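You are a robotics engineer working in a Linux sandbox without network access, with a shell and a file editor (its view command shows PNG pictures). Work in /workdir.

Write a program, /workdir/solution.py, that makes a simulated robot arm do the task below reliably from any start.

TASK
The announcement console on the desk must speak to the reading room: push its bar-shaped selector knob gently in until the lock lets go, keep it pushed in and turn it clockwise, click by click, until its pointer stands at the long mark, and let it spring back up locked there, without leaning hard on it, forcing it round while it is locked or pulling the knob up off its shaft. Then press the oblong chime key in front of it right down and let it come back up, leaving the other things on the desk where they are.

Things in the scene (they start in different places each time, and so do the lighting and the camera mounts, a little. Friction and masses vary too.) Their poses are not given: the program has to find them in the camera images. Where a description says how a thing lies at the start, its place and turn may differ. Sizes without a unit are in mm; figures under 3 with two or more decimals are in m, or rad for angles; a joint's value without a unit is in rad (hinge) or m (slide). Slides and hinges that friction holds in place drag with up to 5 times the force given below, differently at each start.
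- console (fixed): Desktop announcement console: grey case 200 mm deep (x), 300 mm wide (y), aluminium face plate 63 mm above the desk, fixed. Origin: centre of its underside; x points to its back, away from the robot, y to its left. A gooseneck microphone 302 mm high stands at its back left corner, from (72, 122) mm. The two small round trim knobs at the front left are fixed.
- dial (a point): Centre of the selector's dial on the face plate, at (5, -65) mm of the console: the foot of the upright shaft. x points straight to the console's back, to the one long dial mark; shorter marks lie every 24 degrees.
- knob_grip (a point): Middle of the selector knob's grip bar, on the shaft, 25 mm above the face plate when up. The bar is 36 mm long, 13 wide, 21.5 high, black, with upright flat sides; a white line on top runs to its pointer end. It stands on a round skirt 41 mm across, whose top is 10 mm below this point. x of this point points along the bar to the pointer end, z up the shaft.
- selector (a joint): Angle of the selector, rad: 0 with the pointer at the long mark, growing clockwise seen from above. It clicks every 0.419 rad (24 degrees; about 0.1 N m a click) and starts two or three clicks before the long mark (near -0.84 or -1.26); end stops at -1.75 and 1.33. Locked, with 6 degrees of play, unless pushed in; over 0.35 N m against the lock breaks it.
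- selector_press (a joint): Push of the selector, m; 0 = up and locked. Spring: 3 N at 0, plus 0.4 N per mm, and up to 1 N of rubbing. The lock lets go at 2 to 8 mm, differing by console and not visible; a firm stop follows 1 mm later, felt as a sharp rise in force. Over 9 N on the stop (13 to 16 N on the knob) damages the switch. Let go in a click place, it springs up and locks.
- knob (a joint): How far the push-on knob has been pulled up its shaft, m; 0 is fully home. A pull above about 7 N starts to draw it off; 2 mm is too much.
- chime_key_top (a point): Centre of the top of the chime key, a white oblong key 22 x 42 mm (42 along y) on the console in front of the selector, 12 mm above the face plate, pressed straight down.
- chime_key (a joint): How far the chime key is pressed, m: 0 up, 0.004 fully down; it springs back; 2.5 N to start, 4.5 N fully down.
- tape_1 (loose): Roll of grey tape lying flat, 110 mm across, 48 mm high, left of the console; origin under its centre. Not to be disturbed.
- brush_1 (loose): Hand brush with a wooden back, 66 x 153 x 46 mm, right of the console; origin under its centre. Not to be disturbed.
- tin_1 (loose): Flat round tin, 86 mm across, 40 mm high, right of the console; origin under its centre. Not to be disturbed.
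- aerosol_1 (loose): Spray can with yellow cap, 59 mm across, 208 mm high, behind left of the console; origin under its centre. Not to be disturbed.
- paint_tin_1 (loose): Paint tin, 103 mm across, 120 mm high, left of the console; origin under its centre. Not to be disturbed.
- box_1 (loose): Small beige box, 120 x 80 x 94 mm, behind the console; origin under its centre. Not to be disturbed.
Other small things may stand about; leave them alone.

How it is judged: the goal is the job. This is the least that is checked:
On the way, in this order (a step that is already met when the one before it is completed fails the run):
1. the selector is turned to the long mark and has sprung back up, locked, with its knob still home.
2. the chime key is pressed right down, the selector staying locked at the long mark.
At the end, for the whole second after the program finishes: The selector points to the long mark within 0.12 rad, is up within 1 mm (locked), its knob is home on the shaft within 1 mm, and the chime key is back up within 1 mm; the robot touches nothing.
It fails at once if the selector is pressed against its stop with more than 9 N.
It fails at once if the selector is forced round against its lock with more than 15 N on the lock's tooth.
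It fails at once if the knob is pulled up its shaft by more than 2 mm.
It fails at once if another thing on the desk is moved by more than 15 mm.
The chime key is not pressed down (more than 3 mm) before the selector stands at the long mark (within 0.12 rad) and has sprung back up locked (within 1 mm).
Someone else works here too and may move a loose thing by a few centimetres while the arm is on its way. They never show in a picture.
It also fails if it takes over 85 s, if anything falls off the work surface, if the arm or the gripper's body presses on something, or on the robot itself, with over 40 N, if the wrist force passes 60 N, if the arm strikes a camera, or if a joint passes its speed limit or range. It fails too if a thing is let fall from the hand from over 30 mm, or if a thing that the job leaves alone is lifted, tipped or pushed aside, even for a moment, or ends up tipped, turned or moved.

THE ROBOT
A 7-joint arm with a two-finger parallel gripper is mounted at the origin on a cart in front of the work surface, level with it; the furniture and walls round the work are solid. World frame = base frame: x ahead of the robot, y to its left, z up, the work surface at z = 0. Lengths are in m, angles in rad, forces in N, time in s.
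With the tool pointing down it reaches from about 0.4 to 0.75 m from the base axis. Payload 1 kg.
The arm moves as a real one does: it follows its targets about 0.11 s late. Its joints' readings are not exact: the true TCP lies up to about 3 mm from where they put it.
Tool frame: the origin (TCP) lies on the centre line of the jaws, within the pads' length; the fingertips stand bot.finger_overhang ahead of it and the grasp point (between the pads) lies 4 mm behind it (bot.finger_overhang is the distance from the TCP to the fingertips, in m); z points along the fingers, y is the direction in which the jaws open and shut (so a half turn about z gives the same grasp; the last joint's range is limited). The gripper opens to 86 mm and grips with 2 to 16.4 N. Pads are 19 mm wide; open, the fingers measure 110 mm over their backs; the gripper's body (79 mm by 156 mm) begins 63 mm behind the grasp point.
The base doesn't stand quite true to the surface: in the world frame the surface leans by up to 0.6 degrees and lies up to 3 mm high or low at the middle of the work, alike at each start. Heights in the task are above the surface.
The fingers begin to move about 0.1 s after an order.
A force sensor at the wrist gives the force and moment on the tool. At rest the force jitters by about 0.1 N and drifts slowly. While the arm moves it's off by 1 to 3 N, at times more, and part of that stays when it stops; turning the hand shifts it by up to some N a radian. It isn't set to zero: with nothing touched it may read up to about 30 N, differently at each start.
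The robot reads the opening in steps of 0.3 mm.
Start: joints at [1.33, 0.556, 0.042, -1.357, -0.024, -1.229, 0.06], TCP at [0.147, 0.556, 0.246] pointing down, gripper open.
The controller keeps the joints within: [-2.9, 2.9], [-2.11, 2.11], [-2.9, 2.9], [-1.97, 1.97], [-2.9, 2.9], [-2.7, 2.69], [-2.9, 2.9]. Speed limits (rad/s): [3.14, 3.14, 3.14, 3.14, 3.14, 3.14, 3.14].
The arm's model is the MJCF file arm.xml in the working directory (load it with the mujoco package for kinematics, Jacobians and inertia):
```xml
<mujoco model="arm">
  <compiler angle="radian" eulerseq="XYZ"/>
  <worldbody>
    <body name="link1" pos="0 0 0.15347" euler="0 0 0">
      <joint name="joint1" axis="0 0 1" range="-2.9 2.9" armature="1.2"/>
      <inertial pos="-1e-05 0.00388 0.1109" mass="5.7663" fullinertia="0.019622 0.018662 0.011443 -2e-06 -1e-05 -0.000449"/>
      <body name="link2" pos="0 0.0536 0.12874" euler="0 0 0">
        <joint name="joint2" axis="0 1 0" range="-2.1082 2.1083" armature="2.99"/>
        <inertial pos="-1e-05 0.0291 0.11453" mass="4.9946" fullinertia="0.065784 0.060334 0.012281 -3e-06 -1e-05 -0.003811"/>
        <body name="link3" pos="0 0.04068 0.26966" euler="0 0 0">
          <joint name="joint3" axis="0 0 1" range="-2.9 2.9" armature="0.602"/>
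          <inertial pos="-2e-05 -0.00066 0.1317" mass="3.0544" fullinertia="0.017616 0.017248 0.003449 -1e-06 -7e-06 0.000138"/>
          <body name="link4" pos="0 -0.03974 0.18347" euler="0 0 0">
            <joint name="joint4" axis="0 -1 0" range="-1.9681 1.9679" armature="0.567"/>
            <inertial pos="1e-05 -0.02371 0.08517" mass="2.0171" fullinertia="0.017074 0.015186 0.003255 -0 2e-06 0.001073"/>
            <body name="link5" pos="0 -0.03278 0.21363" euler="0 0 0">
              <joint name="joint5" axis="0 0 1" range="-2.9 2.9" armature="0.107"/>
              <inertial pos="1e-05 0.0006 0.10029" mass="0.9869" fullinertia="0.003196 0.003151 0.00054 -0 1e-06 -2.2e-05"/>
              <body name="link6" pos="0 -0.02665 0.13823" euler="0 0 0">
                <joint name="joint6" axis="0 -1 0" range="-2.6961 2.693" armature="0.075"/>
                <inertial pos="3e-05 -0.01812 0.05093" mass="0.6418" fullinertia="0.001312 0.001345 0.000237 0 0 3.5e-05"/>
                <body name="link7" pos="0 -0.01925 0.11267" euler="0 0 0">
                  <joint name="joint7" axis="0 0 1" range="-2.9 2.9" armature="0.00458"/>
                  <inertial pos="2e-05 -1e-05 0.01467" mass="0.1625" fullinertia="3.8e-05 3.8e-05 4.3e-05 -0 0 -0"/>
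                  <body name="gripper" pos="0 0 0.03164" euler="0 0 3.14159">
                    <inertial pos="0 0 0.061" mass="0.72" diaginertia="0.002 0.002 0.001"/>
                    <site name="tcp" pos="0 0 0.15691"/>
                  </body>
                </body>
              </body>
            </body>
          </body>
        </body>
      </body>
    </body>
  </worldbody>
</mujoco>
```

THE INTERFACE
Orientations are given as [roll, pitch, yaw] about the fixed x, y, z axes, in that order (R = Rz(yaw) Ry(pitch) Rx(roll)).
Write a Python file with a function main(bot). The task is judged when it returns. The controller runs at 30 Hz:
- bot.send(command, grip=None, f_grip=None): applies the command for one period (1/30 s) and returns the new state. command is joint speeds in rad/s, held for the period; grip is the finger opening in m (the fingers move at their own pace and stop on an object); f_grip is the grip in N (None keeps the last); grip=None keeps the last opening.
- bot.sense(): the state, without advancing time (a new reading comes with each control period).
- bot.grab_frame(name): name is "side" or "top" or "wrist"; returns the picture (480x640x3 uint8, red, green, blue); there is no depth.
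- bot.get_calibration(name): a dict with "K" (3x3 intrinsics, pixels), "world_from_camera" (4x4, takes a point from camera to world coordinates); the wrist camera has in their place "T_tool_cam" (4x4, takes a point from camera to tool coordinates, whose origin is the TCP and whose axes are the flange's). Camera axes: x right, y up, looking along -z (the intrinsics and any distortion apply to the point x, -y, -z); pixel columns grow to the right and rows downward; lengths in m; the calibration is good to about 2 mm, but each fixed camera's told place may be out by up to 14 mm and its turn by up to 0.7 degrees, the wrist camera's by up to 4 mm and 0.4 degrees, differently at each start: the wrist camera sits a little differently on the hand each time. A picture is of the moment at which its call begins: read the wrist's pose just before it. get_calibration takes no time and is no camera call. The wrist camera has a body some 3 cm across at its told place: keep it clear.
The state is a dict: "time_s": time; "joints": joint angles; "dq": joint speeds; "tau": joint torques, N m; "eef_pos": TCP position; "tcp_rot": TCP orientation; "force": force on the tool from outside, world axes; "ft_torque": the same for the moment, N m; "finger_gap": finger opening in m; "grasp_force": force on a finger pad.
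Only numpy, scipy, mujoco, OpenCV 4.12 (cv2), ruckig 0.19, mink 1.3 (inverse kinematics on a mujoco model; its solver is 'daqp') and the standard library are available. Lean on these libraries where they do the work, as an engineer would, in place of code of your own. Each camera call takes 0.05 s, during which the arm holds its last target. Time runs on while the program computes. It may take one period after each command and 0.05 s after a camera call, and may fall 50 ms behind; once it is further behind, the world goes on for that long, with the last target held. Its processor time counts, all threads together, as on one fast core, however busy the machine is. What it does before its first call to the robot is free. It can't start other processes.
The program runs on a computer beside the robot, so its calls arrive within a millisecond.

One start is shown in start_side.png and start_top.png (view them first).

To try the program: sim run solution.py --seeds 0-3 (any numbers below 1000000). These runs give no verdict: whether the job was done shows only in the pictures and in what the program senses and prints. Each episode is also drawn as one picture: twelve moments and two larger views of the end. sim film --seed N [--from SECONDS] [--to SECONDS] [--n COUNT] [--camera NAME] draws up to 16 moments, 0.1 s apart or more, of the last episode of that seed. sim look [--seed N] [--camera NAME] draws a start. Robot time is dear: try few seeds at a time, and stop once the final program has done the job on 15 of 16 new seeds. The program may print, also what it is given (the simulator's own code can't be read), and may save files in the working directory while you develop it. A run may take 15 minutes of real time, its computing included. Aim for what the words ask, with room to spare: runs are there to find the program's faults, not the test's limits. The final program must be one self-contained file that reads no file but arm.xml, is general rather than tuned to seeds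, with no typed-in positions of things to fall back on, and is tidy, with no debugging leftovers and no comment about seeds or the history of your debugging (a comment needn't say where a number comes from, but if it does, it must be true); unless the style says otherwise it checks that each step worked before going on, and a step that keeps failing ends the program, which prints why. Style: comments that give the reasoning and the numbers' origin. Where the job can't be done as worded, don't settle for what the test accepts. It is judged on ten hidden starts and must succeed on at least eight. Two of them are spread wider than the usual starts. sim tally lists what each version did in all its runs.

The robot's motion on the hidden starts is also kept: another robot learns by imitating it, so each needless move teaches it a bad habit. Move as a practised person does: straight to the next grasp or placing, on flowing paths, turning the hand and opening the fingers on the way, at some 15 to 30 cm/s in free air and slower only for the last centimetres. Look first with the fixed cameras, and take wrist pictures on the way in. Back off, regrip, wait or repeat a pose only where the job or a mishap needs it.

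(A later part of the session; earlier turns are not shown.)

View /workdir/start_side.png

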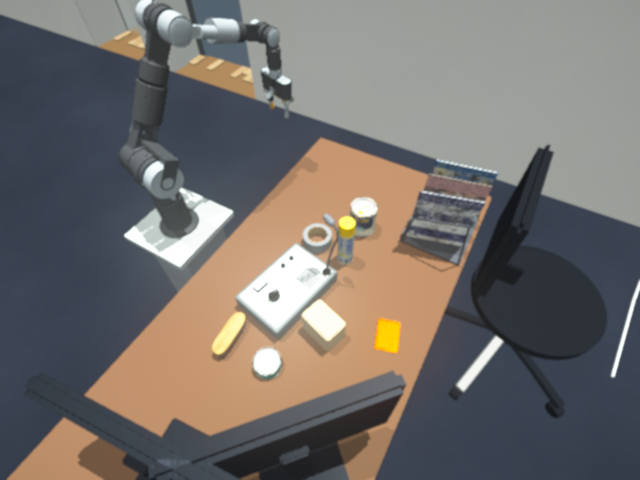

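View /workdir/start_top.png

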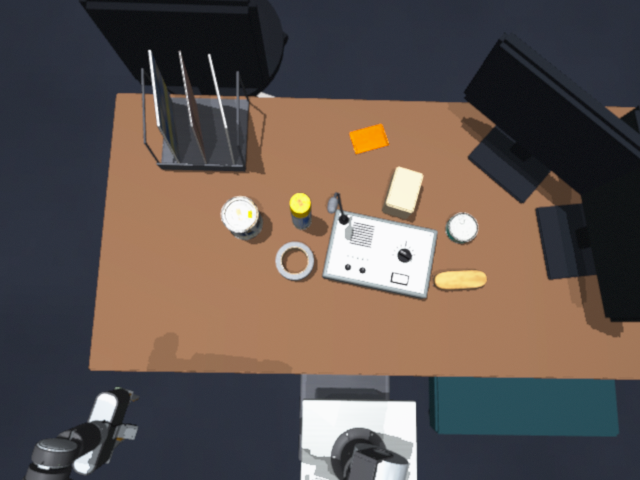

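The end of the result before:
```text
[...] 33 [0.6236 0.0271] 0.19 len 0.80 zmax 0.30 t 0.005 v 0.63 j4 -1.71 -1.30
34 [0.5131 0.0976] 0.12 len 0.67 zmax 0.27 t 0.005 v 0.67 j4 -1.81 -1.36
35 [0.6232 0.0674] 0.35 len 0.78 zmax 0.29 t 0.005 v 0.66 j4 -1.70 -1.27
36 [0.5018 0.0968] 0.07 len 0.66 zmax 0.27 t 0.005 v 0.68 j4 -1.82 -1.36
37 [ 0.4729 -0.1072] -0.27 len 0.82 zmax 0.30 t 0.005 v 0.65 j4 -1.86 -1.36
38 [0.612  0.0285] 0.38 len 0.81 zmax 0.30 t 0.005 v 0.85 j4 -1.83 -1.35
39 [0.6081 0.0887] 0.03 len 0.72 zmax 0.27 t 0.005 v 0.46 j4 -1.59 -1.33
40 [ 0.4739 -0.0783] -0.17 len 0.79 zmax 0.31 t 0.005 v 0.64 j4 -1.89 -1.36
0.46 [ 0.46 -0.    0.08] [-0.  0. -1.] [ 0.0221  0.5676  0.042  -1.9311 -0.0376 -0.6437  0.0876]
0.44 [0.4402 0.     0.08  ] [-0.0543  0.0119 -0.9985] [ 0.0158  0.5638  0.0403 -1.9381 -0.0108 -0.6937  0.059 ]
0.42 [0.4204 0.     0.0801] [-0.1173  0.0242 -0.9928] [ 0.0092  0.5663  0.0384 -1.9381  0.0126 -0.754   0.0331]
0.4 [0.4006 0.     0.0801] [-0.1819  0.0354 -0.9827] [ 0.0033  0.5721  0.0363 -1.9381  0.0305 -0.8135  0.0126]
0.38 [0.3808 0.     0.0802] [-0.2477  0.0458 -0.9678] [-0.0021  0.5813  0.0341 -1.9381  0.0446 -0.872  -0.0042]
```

```bash
cd /workdir; cat > dev/run.sh <<'E'
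cd /workdir; cat solution.py dev/shim.py > dev/logged.py; sim run dev/logged.py --seeds $1
E
cat > dev/show.py <<'E'
import sys,pickle,glob,os,numpy as np
np.set_printoptions(precision=2,suppress=True,linewidth=200,floatmode='fixed',sign=' ')
f=sys.argv[1] if len(sys.argv)>1 else max(glob.glob('dev/log_*'),key=os.path.getmtime)
log,pics=pickle.load(open(f,'rb'))
z=[l for l in log if l['tag']=='grip_bar' and l['finger_gap']>.019][-1]
for i,l in enumerate(log):
    if l['tag']=='approach' and i%8: continue
    if l['tag'] in('turn','press_key') and i%2: continue
    print('%.2f %-6s'%(l['time_s'],l['tag'][:6]),(l['tgt'][:3]-z['tgt'][:3])*1e3,(l['eef_pos']-z['tgt'][:3])*1e3,'%.3f %.3f'%(l['tgt'][3],l['tcp_rot'][2]),l['force']-z['force'],'%.2f'%(l['ft_torque']-z['ft_torque'])[2],'%.1f %.1f'%(l['finger_gap']*1e3,l['grasp_force']))
E
sh dev/run.sh 1; python dev/show.py
```

```text
seed 1: ran (12.38 s)
  peaks (forces smoothed over 0.04 s; joint_speed as a share of its limit): {'wrist_N': 15.17, 'joint_speed': 0.28}
  printed:
    [ 0.49689689 -0.07991427  0.06680765] -0.11857456168243755 1.2457026769885045 [-0.0675 -0.0005  0.012 ]
    [ 0.49644724 -0.0781349   0.06667134] -0.11912080498638895 0.003426983123579646 0.00033498973448672
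    dev/log_950059.pkl
seed 1 drawn, picture: /workdir/pics/film_4_1.png
1 run
0.13 approa [-350.38  635.85  149.58] [-351.74  635.76  143.80] 1.314 1.314 [-0.09  0.09  0.61] 0.03 85.5 0.0
0.40 approa [-342.38  615.63  158.43] [-349.92  630.42  149.40] 1.302 1.312 [-0.11  0.49  1.11] 0.03 56.8 0.0
0.67 approa [-315.91  552.62  181.73] [-327.46  580.54  172.76] 1.265 1.283 [-0.87  0.43 -1.07] 0.03 34.0 0.0
0.93 approa [-283.55  481.89  200.28] [-295.59  510.67  195.69] 1.225 1.242 [-0.85  0.11 -0.07] 0.04 34.0 0.0
1.20 approa [-248.36  410.87  210.84] [-260.80  440.20  210.00] 1.185 1.202 [ 0.02  0.07 -0.23] 0.04 34.0 0.0
1.47 approa [-210.82  340.31  213.13] [-224.17  368.66  215.87] 1.144 1.161 [ 0.47  1.28 -0.77] 0.02 34.0 0.0
1.73 approa [-171.47  270.98  206.88] [-185.67  298.33  213.14] 1.104 1.121 [-0.40  0.48 -0.40] 0.00 34.0 0.0
2.00 approa [-130.98  203.73  191.69] [-145.50  230.48  204.77] 1.064 1.080 [-0.17  0.48 -0.06] -0.01 34.0 0.0
2.27 approa [-90.19 139.67 166.75] [-107.60  164.74  181.54] 1.023 1.038 [ 1.17 -0.10  1.35] -0.00 34.0 0.0
2.53 approa [-56.36  89.12 136.47] [-69.41 106.17 150.67] 0.989 0.998 [-0.50  0.64  0.67] -0.01 34.0 0.0
2.85 approa [-29.76  47.56 101.23] [-40.02  68.50 121.35] 1.010 0.990 [ 0.58  0.29  1.11] -0.01 34.0 0.0
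3.12 approa [-1.79  3.02 50.66] [-11.55  16.53  70.33] 1.114 1.074 [ 0.82 -1.68  0.68] -0.01 34.0 0.0
3.33 grip_b [  0.84   0.34  36.28] [-0.18  1.49 41.16] 1.127 1.122 [-0.58 -0.21 -0.94] -0.00 34.0 0.0
3.37 grip_b [  0.77   0.31  33.58] [  0.71   1.53  40.02] 1.127 1.124 [-0.83 -0.19 -0.39] 0.01 34.0 0.0
3.40 grip_b [  0.70   0.28  30.27] [  2.19   1.44  39.37] 1.127 1.126 [-0.10 -0.38  0.79] -0.00 34.0 0.0
3.43 grip_b [  0.63   0.25  26.21] [  4.03   1.20  38.40] 1.127 1.127 [ 0.31 -0.10  1.65] 0.00 34.0 0.0
3.47 grip_b [  0.56   0.23  21.65] [  5.62   0.87  36.51] 1.127 1.127 [ 0.56 -0.00  1.68] 0.03 34.0 0.0
3.50 grip_b [  0.49   0.20  16.91] [  6.05   0.65  33.40] 1.127 1.128 [ 0.14 -0.15  1.19] 0.00 34.0 0.0
3.53 grip_b [  0.42   0.17  12.28] [  5.28   0.68  29.14] 1.127 1.128 [-2.04 -0.23  0.90] -0.01 34.0 0.0
3.57 grip_b [ 0.35  0.14  8.09] [  4.16   0.92  24.10] 1.127 1.128 [-1.08 -0.28 -0.79] 0.00 34.0 0.0
3.60 grip_b [ 0.28  0.12  4.63] [  3.22   1.19  18.91] 1.127 1.129 [-0.27 -0.14 -1.14] 0.03 34.0 0.0
3.63 grip_b [ 0.21  0.09  2.19] [  2.62   1.32  14.09] 1.127 1.129 [ 0.32  0.01 -1.24] 0.01 34.0 0.0
3.67 grip_b [ 0.14  0.06  0.80] [ 2.24  1.27  9.91] 1.127 1.130 [-0.54  0.15 -0.88] 0.02 34.0 0.0
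3.70 grip_b [ 0.07  0.03  0.17] [ 1.82  1.20  6.40] 1.127 1.130 [-0.07 -0.52 -0.88] -0.01 34.0 0.0
3.73 grip_b [ 0.01  0.01  0.01] [ 1.27  1.24  3.67] 1.127 1.130 [ 0.25  0.18 -0.60] 0.00 34.0 0.0
3.77 grip_b [ 0.00  0.00  0.00] [ 0.81  1.32  1.84] 1.127 1.131 [ 0.12  0.39 -0.54] 0.02 34.0 0.0
3.80 grip_b [ 0.00  0.00  0.00] [ 0.63  1.26  0.89] 1.127 1.130 [ 0.21 -0.02 -0.08] 0.01 34.0 0.0
3.83 grip_b [ 0.00  0.00  0.00] [ 0.75  1.04  0.59] 1.127 1.129 [-0.07  0.28 -0.06] -0.00 34.0 0.0
3.87 grip_b [ 0.00  0.00  0.00] [ 0.94  0.64  0.66] 1.127 1.129 [-0.11  0.03  0.04] 0.02 34.0 0.0
3.90 grip_b [ 0.00  0.00  0.00] [ 1.04  0.27  0.80] 1.127 1.128 [-0.31  0.03  0.45] 0.02 32.0 0.0
3.93 grip_b [ 0.00  0.00  0.00] [ 1.03 -0.01  0.79] 1.127 1.128 [-0.31 -0.08  0.20] 0.01 27.8 0.0
3.97 grip_b [ 0.00  0.00  0.00] [ 0.88 -0.07  0.64] 1.127 1.127 [ 0.00  0.00  0.00] 0.00 22.8 0.0
4.00 grip_b [ 0.00  0.00  0.00] [ 0.65 -0.03  0.50] 1.127 1.127 [-0.14  0.09  0.24] 0.01 17.2 0.0
4.03 grip_b [ 0.00  0.00  0.00] [ 0.39  0.06  0.48] 1.127 1.128 [-1.12  0.82  0.69] 0.06 13.0 15.9
4.07 grip_b [ 0.00  0.00  0.00] [ 0.44  0.06  0.47] 1.127 1.128 [ 0.37  0.15  0.58] 0.02 13.0 16.0
4.10 grip_b [ 0.00  0.00  0.00] [ 0.43  0.05  0.47] 1.127 1.128 [-0.19  0.15  0.71] 0.04 13.0 16.0
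4.13 push_i [ 0.00  0.00 -0.13] [ 0.43  0.04  0.47] 1.127 1.128 [ 0.04  0.29  0.63] 0.03 13.0 16.0
4.17 push_i [ 0.00  0.00 -0.27] [ 0.43  0.06  0.47] 1.127 1.127 [-0.04  0.13  0.71] 0.04 13.0 16.0
4.20 push_i [ 0.00  0.00 -0.40] [ 0.43  0.06  0.46] 1.127 1.127 [-0.05  0.05  1.14] 0.03 13.0 16.0
4.23 push_i [ 0.00  0.00 -0.53] [ 0.43  0.05  0.46] 1.127 1.127 [-0.03  0.12  1.26] 0.02 13.0 16.0
4.27 push_i [ 0.00  0.00 -0.67] [ 0.43  0.05  0.46] 1.127 1.127 [-0.11  0.23  1.64] 0.04 13.0 16.0
4.30 push_i [ 0.00  0.00 -0.80] [ 0.43  0.06  0.45] 1.127 1.127 [-0.26  0.23  1.90] 0.05 13.0 16.0
4.33 push_i [ 0.00  0.00 -0.93] [ 0.43  0.05  0.44] 1.127 1.127 [-0.28  0.35  2.50] 0.05 13.0 16.0
4.37 push_i [ 0.00  0.00 -1.07] [ 0.44  0.04  0.37] 1.127 1.127 [-0.32  0.30  3.40] 0.04 13.0 16.0
4.40 push_i [ 0.00  0.00 -1.20] [ 0.44  0.05  0.12] 1.127 1.127 [-0.49  0.34  3.36] 0.03 13.0 16.0
4.43 push_i [ 0.00  0.00 -1.33] [ 0.44  0.04 -0.17] 1.127 1.127 [-0.32  0.18  3.18] 0.03 13.0 16.0
4.47 push_i [ 0.00  0.00 -1.47] [ 0.43  0.04 -0.41] 1.127 1.127 [-0.25  0.39  3.00] 0.03 13.0 16.0
4.50 push_i [ 0.00  0.00 -1.60] [ 0.44  0.04 -0.59] 1.127 1.127 [-0.25  0.35  3.47] 0.03 13.0 16.0
4.53 push_i [ 0.00  0.00 -1.73] [ 0.43  0.04 -0.76] 1.127 1.127 [-0.16  0.18  3.32] 0.05 13.0 16.0
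4.57 push_i [ 0.00  0.00 -1.87] [ 0.43  0.04 -0.94] 1.127 1.127 [-0.09  0.24  3.41] 0.04 13.0 16.0
4.60 push_i [ 0.00  0.00 -2.00] [ 0.43  0.04 -1.12] 1.127 1.127 [ 0.03  0.12  3.50] 0.03 13.0 16.0
4.63 push_i [ 0.00  0.00 -2.13] [ 0.43  0.05 -1.29] 1.127 1.127 [ 0.16  0.21  3.51] 0.03 13.0 16.0
4.67 push_i [ 0.00  0.00 -2.27] [ 0.42  0.04 -1.44] 1.127 1.127 [-0.09 -0.05  3.52] 0.03 13.0 16.0
4.70 push_i [ 0.00  0.00 -2.40] [ 0.42  0.04 -1.59] 1.127 1.127 [-0.07  0.03  3.57] 0.02 13.0 16.0
4.73 push_i [ 0.00  0.00 -2.53] [ 0.42  0.02 -1.75] 1.127 1.126 [-0.00  0.46  3.83] 0.04 13.0 16.0
4.77 push_i [ 0.00  0.00 -2.67] [ 0.42  0.01 -1.91] 1.127 1.126 [ 0.04  0.61  3.77] 0.04 13.0 16.0
4.80 push_i [ 0.00  0.00 -2.80] [ 0.41  0.02 -2.06] 1.127 1.126 [ 0.03  0.58  3.96] 0.07 13.0 16.0
4.83 push_i [ 0.00  0.00 -2.93] [ 0.41  0.02 -2.20] 1.127 1.126 [ 0.03  0.62  4.08] 0.04 13.0 16.0
4.87 push_i [ 0.00  0.00 -3.07] [ 0.41  0.02 -2.34] 1.127 1.126 [ 0.21  0.63  4.02] 0.05 13.0 16.0
4.90 push_i [ 0.00  0.00 -3.20] [ 0.40  0.02 -2.48] 1.127 1.126 [ 0.04  0.61  4.11] 0.04 13.0 16.0
4.93 push_i [ 0.00  0.00 -3.33] [ 0.40  0.01 -2.62] 1.127 1.126 [ 0.01  0.73  4.19] 0.04 13.0 16.0
4.97 push_i [ 0.00  0.00 -3.47] [ 0.41  0.02 -2.76] 1.127 1.126 [ 0.03  0.43  4.19] 0.03 13.0 16.0
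5.00 push_i [ 0.00  0.00 -3.60] [ 0.41  0.00 -2.89] 1.127 1.126 [ 0.03  0.55  4.44] 0.04 13.0 16.0
5.03 push_i [ 0.00  0.00 -3.73] [ 0.40  0.00 -3.03] 1.127 1.126 [ 0.13  0.71  4.41] 0.04 13.0 16.0
5.07 push_i [ 0.00  0.00 -3.87] [ 0.40  0.01 -3.17] 1.127 1.126 [ 0.09  0.56  4.40] 0.02 13.0 16.0
5.10 push_i [ 0.00  0.00 -4.00] [ 0.40  0.01 -3.30] 1.127 1.126 [ 0.22  0.84  4.31] 0.04 13.0 16.0
5.13 push_i [ 0.00  0.00 -4.13] [ 0.40  0.00 -3.44] 1.127 1.126 [ 0.45  0.80  4.52] 0.03 13.0 16.0
5.17 push_i [ 0.00  0.00 -4.27] [ 0.40  0.00 -3.53] 1.127 1.126 [ 0.06  0.85  5.89] 0.03 13.0 16.0
5.20 push_i [ 0.00  0.00 -4.40] [ 0.40  0.01 -3.53] 1.127 1.126 [ 0.00  0.91  6.19] 0.04 13.0 16.0
5.23 push_i [ 0.00  0.00 -4.53] [ 0.41  0.00 -3.53] 1.127 1.126 [-0.11  1.04  6.65] 0.04 13.0 16.0
5.27 push_i [ 0.00  0.00 -4.67] [ 0.41 -0.00 -3.54] 1.127 1.126 [-0.31  1.13  7.28] 0.03 13.0 16.0
5.30 push_i [ 0.00  0.00 -4.80] [ 0.42 -0.00 -3.55] 1.127 1.126 [-0.39  1.06  7.79] 0.04 13.0 16.0
5.37 turn   [ 0.00  0.00 -4.80] [ 0.43 -0.00 -3.57] 1.127 1.126 [-0.64  1.22  8.86] 0.04 13.0 16.0
5.43 turn   [ 0.00  0.00 -4.80] [ 0.43 -0.01 -3.57] 1.127 1.126 [-0.68  1.20  9.03] 0.03 13.0 16.0
5.50 turn   [ 0.00  0.00 -4.80] [ 0.43 -0.01 -3.57] 1.127 1.126 [-0.76  1.18  9.10] 0.05 13.0 16.0
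5.57 turn   [ 0.00  0.00 -4.80] [ 0.42 -0.01 -3.57] 1.127 1.126 [-0.75  1.31  9.25] 0.03 13.0 16.0
5.63 turn   [ 0.00  0.00 -4.80] [ 0.43 -0.01 -3.57] 1.127 1.126 [-0.70  1.30  9.14] 0.04 13.0 16.0
5.70 turn   [ 0.00  0.00 -4.80] [ 0.44 -0.01 -3.57] 1.127 1.126 [-0.77  1.22  9.10] 0.03 13.0 16.0
5.77 turn   [ 0.00  0.00 -4.80] [ 0.43 -0.01 -3.57] 1.122 1.126 [-0.92  1.32  9.08] 0.06 13.0 16.0
5.83 turn   [ 0.00  0.00 -4.80] [ 0.42 -0.01 -3.57] 1.112 1.123 [-0.80  1.15  9.14] 0.08 13.0 16.0
5.90 turn   [ 0.00  0.00 -4.80] [ 0.42 -0.00 -3.57] 1.094 1.115 [-1.10  1.36  9.01] 0.09 13.0 16.0
5.97 turn   [ 0.00  0.00 -4.80] [ 0.42  0.00 -3.57] 1.070 1.101 [-1.50  1.14  8.87] 0.10 13.0 16.0
6.03 turn   [ 0.00  0.00 -4.80] [ 0.39  0.02 -3.57] 1.040 1.080 [-1.03  0.73  9.62] 0.07 13.0 16.0
6.10 turn   [ 0.00  0.00 -4.80] [ 0.37  0.03 -3.57] 1.002 1.053 [-1.14  1.46  9.38] 0.06 13.0 16.0
6.17 turn   [ 0.00  0.00 -4.80] [ 0.34  0.04 -3.57] 0.958 1.019 [-0.96  1.16  9.18] 0.07 13.0 16.0
6.23 turn   [ 0.00  0.00 -4.80] [ 0.30  0.07 -3.57] 0.908 0.979 [-1.73  2.02  9.48] 0.06 13.0 16.0
6.30 turn   [ 0.00  0.00 -4.80] [ 0.25  0.09 -3.57] 0.855 0.932 [-1.25  1.26  9.02] 0.04 13.0 16.0
6.37 turn   [ 0.00  0.00 -4.80] [ 0.21  0.12 -3.57] 0.802 0.881 [-2.18  1.67  8.96] 0.01 13.0 16.0
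6.43 turn   [ 0.00  0.00 -4.80] [ 0.16  0.15 -3.58] 0.748 0.829 [-1.46  2.06 10.09] 0.02 13.0 16.0
6.50 turn   [ 0.00  0.00 -4.80] [ 0.12  0.19 -3.58] 0.695 0.776 [-1.84  1.07  9.35] -0.02 13.0 16.0
6.57 turn   [ 0.00  0.00 -4.80] [ 0.08  0.23 -3.58] 0.642 0.722 [-2.73  2.11 10.07] -0.02 13.0 16.0
6.63 turn   [ 0.00  0.00 -4.80] [ 0.05  0.28 -3.58] 0.588 0.671 [-2.30  1.29 10.30] 0.04 13.0 16.0
6.70 turn   [ 0.00  0.00 -4.80] [ 0.01  0.31 -3.58] 0.535 0.618 [-3.66  0.48 10.68] 0.06 13.0 16.0
6.77 turn   [ 0.00  0.00 -4.80] [-0.02  0.37 -3.59] 0.482 0.564 [-2.97  1.55 10.46] 0.04 13.0 16.0
6.83 turn   [ 0.00  0.00 -4.80] [-0.06  0.41 -3.59] 0.428 0.510 [-3.24  2.49  9.00] 0.01 13.0 16.0
6.90 turn   [ 0.00  0.00 -4.80] [-0.09  0.46 -3.59] 0.375 0.457 [-3.16  2.10 10.12] -0.00 13.0 16.0
6.97 turn   [ 0.00  0.00 -4.80] [-0.12  0.50 -3.59] 0.322 0.403 [-4.25  2.85 11.26] -0.03 13.0 16.0
7.03 turn   [ 0.00  0.00 -4.80] [-0.14  0.57 -3.59] 0.268 0.350 [-3.27  2.60 10.83] -0.01 13.0 16.0
7.10 turn   [ 0.00  0.00 -4.80] [-0.16  0.62 -3.59] 0.215 0.296 [-4.04  3.08 11.05] -0.03 13.0 16.0
7.17 turn   [ 0.00  0.00 -4.80] [-0.17  0.68 -3.60] 0.162 0.245 [-4.23  3.61 10.76] 0.05 13.0 16.0
7.23 turn   [ 0.00  0.00 -4.80] [-0.19  0.72 -3.59] 0.109 0.191 [-3.95  2.48 10.20] 0.03 13.0 16.0
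7.30 turn   [ 0.00  0.00 -4.80] [-0.21  0.78 -3.59] 0.058 0.138 [-4.11  2.18 10.56] 0.00 13.0 16.0
7.37 turn   [ 0.00  0.00 -4.80] [-0.22  0.84 -3.60] 0.013 0.086 [-4.83  3.06 11.61] 0.02 13.0 16.0
7.43 turn   [ 0.00  0.00 -4.80] [-0.22  0.89 -3.60] -0.026 0.039 [-4.10  3.49 11.55] 0.02 13.0 16.0
7.50 turn   [ 0.00  0.00 -4.80] [-0.22  0.94 -3.59] -0.057 -0.002 [-4.30  3.28 11.91] 0.01 13.0 16.0
7.57 turn   [ 0.00  0.00 -4.80] [-0.23  0.97 -3.60] -0.082 -0.038 [-4.78  3.44 11.10] 0.01 13.0 16.0
7.63 turn   [ 0.00  0.00 -4.80] [-0.22  1.01 -3.59] -0.101 -0.066 [-4.77  3.78 11.24] 0.01 13.0 16.0
7.70 turn   [ 0.00  0.00 -4.80] [-0.23  1.03 -3.60] -0.112 -0.088 [-4.49  3.63 11.54] 0.00 13.0 16.0
7.77 turn   [ 0.00  0.00 -4.80] [-0.22  1.05 -3.60] -0.118 -0.104 [-4.36  3.61 11.80] 0.02 13.0 16.0
7.83 turn   [ 0.00  0.00 -4.80] [-0.22  1.05 -3.60] -0.119 -0.113 [-4.69  4.22 11.74] -0.01 13.0 16.0
7.90 turn   [ 0.00  0.00 -4.80] [-0.22  1.06 -3.60] -0.119 -0.117 [-4.46  4.02 11.48] -0.01 13.0 16.0
7.97 turn   [ 0.00  0.00 -4.80] [-0.22  1.06 -3.60] -0.119 -0.119 [-4.28  4.03 11.46] 0.00 13.0 16.0
8.03 turn   [ 0.00  0.00 -4.80] [-0.22  1.06 -3.60] -0.119 -0.119 [-4.40  3.98 11.44] -0.01 13.0 16.0
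8.10 turn   [ 0.00  0.00 -4.80] [-0.22  1.06 -3.60] -0.119 -0.119 [-4.42  3.99 11.51] 0.02 13.0 16.0
8.17 turn   [ 0.00  0.00 -4.80] [-0.22  1.07 -3.60] -0.119 -0.119 [-4.39  4.03 11.45] -0.01 13.0 16.0
8.23 let_go [ 0.00  0.00 -4.80] [-0.22  1.07 -3.60] -0.119 -0.119 [-4.34  4.07 11.38] -0.01 13.0 16.0
8.27 let_go [ 0.00  0.00 -4.80] [-0.22  1.06 -3.60] -0.119 -0.119 [-4.39  3.99 11.32] 0.01 13.0 16.0
8.30 let_go [ 0.00  0.00 -4.80] [-0.22  1.06 -3.60] -0.119 -0.119 [-4.38  3.99 11.49] -0.02 13.0 16.0
8.33 let_go [ 0.00  0.00 -4.80] [ 0.42  0.57 -4.32] -0.119 -0.118 [-0.91 -0.10  0.44] 0.03 15.1 0.0
8.37 let_go [ 0.00  0.00 -4.80] [-0.40 -0.00 -5.37] -0.119 -0.120 [-1.95  0.68  0.48] -0.02 18.9 0.0
8.40 let_go [-0.05  0.05 -4.75] [-1.77 -0.94 -5.94] -0.119 -0.122 [-2.48 -0.77  0.56] -0.02 24.3 0.0
8.43 let_go [-0.41  0.17 -4.39] [-2.11 -1.11 -5.98] -0.119 -0.122 [-2.63  0.33  0.14] -0.04 29.0 0.0
8.47 let_go [-1.15  0.29 -3.42] [-1.50 -0.91 -5.78] -0.119 -0.122 [-1.80 -0.08  0.13] -0.02 31.4 0.0
8.50 let_go [-2.02  0.41 -1.81] [-1.06 -0.33 -5.70] -0.119 -0.121 [-1.46  0.68  0.53] -0.01 32.9 0.0
8.53 let_go [-2.89  0.53  0.14] [-1.38 -0.13 -5.84] -0.119 -0.120 [-2.00  0.62  0.57] -0.02 33.4 0.0
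8.57 let_go [-3.76  0.65  2.12] [-2.25 -0.30 -6.11] -0.119 -0.121 [-1.66  0.58 -0.24] -0.03 33.7 0.0
8.60 let_go [-4.67  0.77  3.84] [-3.80 -0.61 -5.88] -0.119 -0.122 [-2.27  0.95 -0.97] 0.00 33.7 0.0
8.63 let_go [-5.85  0.89  5.03] [-5.45 -0.77 -4.58] -0.119 -0.122 [-2.63  0.36 -0.41] -0.02 34.0 0.0
8.67 let_go [-7.40  0.97  5.81] [-6.19 -0.58 -2.39] -0.119 -0.122 [-3.08  0.41 -0.25] -0.03 34.0 0.0
8.70 let_go [-9.07  0.97  6.48] [-6.05 -0.16  0.01] -0.119 -0.121 [-1.79  0.26 -0.04] -0.03 34.0 0.0
8.82 press_ [-12.81   1.36   7.40] [-9.12 -0.34  5.17] -0.119 -0.121 [-2.05 -0.27  0.59] -0.04 34.0 0.0
8.88 press_ [-19.02   2.51   6.97] [-11.99   0.16   6.10] -0.119 -0.120 [-1.77 -0.42  0.33] -0.01 34.0 0.0
8.95 press_ [-29.10   3.69   6.34] [-16.84   1.16   6.47] -0.119 -0.119 [-1.79  0.46  0.05] 0.00 34.0 0.0
9.02 press_ [-41.24   4.86   5.72] [-24.81   1.67   6.23] -0.119 -0.119 [-1.73 -0.58 -0.45] -0.01 34.0 0.0
9.08 press_ [-52.97   6.03   5.09] [-35.97   3.29   5.75] -0.119 -0.119 [-1.64 -0.48  0.02] -0.03 34.0 0.0
9.15 press_ [-61.84   7.21   4.46] [-48.68   5.65   5.65] -0.119 -0.118 [-3.20  0.82  1.39] -0.02 34.0 0.0
9.22 press_ [-66.40   8.38   3.83] [-57.23   6.90   5.41] -0.119 -0.118 [-2.30  0.51  1.32] -0.01 32.0 0.0
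9.28 press_ [-67.54   9.21   2.73] [-62.34   7.52   4.70] -0.119 -0.119 [-1.87  0.11  0.56] -0.02 22.8 0.0
9.35 press_ [-67.58   9.24   0.71] [-64.80   8.71   4.51] -0.119 -0.119 [-2.59  0.02  0.46] -0.01 11.2 0.0
9.42 press_ [-67.58   9.23  -2.33] [-64.58   9.23   4.56] -0.119 -0.118 [-1.87  0.51  0.75] -0.01 3.0 0.0
9.48 press_ [-67.58   9.23  -5.52] [-65.49   9.37   2.47] -0.119 -0.118 [-2.00  0.46  0.61] -0.01 0.6 0.0
9.55 press_ [-67.58   9.23  -6.93] [-66.60   9.66  -1.54] -0.119 -0.118 [-1.96  0.88  0.65] 0.00 0.6 0.0
9.62 press_ [-67.58   9.23  -7.60] [-66.95   9.25  -4.55] -0.119 -0.119 [-2.30  0.22  0.58] -0.00 0.6 0.0
9.68 press_ [-67.58   9.23  -8.27] [-67.43   8.92  -6.19] -0.119 -0.120 [-1.86 -0.03  0.51] -0.01 0.6 0.0
9.75 press_ [-67.58   9.23  -8.93] [-67.25   9.01  -7.17] -0.119 -0.120 [-1.91  0.30  0.88] -0.01 0.6 0.0
9.82 press_ [-67.58   9.23  -9.60] [-67.25   9.09  -7.99] -0.119 -0.119 [-1.75  0.21  0.92] -0.01 0.6 0.0
9.88 press_ [-67.58   9.23 -10.27] [-67.24   9.06  -8.76] -0.119 -0.119 [-2.00  0.09  0.70] -0.04 0.6 0.0
9.95 press_ [-67.58   9.23 -10.93] [-67.20   9.17  -9.51] -0.119 -0.119 [-2.16  0.26  0.41] -0.01 0.6 0.0
10.02 press_ [-67.58   9.23 -11.60] [-67.18   9.20 -10.14] -0.119 -0.119 [-2.25  0.65  2.56] 0.01 0.6 1.2
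10.08 press_ [-67.58   9.23 -12.27] [-67.18   9.21 -10.56] -0.119 -0.119 [-2.11  0.32  3.20] -0.02 0.6 1.3
10.15 press_ [-67.58   9.23 -12.93] [-67.17   9.19 -11.31] -0.119 -0.119 [-2.44  0.49  3.82] -0.02 0.6 1.5
10.22 press_ [-67.58   9.23 -13.60] [-67.16   9.20 -11.99] -0.119 -0.119 [-2.39  0.13  4.12] -0.01 0.6 1.6
10.28 press_ [-67.58   9.23 -14.27] [-67.16   9.19 -12.70] -0.119 -0.119 [-2.31  0.13  4.27] -0.01 0.6 1.8
10.35 press_ [-67.58   9.23 -14.93] [-67.17   9.18 -13.48] -0.119 -0.119 [-2.33  0.51  4.69] -0.01 0.6 2.0
10.42 press_ [-67.58   9.23 -15.60] [-67.17   9.17 -14.17] -0.119 -0.119 [-2.45  0.88  5.98] -0.02 0.6 2.9
10.48 press_ [-67.58   9.23 -16.27] [-67.16   9.16 -14.29] -0.119 -0.119 [-2.81  1.32 10.46] -0.02 0.6 5.0
10.55 press_ [-67.58   9.23 -16.52] [-67.14   9.14 -14.36] -0.119 -0.119 [-3.47  1.82 13.86] -0.03 0.6 6.6
10.62 press_ [-67.57   9.24 -14.31] [-67.13   9.15 -14.39] -0.119 -0.119 [-3.57  1.86 15.20] -0.05 0.6 7.3
10.68 press_ [-67.57   9.24  -7.89] [-67.13   9.15 -14.39] -0.119 -0.119 [-3.75  1.82 15.19] -0.03 0.6 7.3
10.75 press_ [-67.57   9.25   1.94] [-67.25   9.18 -13.65] -0.119 -0.119 [-0.78  0.81  2.50] -0.02 0.6 2.0
10.82 press_ [-67.56   9.26  12.80] [-67.90   9.10  -7.33] -0.119 -0.120 [-2.17  0.80 -0.24] -0.00 0.6 0.0
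10.88 press_ [-67.56   9.26  22.23] [-70.01   9.07   2.49] -0.119 -0.124 [-3.40 -0.04 -0.28] -0.01 0.6 0.0
10.95 press_ [-67.55   9.27  27.94] [-68.75   8.30  13.04] -0.119 -0.125 [-0.97  1.00  2.21] -0.01 0.6 0.0
11.02 press_ [-67.55   9.28  29.79] [-69.22   7.77  21.18] -0.119 -0.126 [-2.78 -0.03  1.22] -0.03 0.6 0.0
11.08 press_ [-67.55   9.28  29.92] [-68.84   7.40  26.10] -0.119 -0.126 [-2.89 -0.13  1.97] -0.03 0.6 0.0
```

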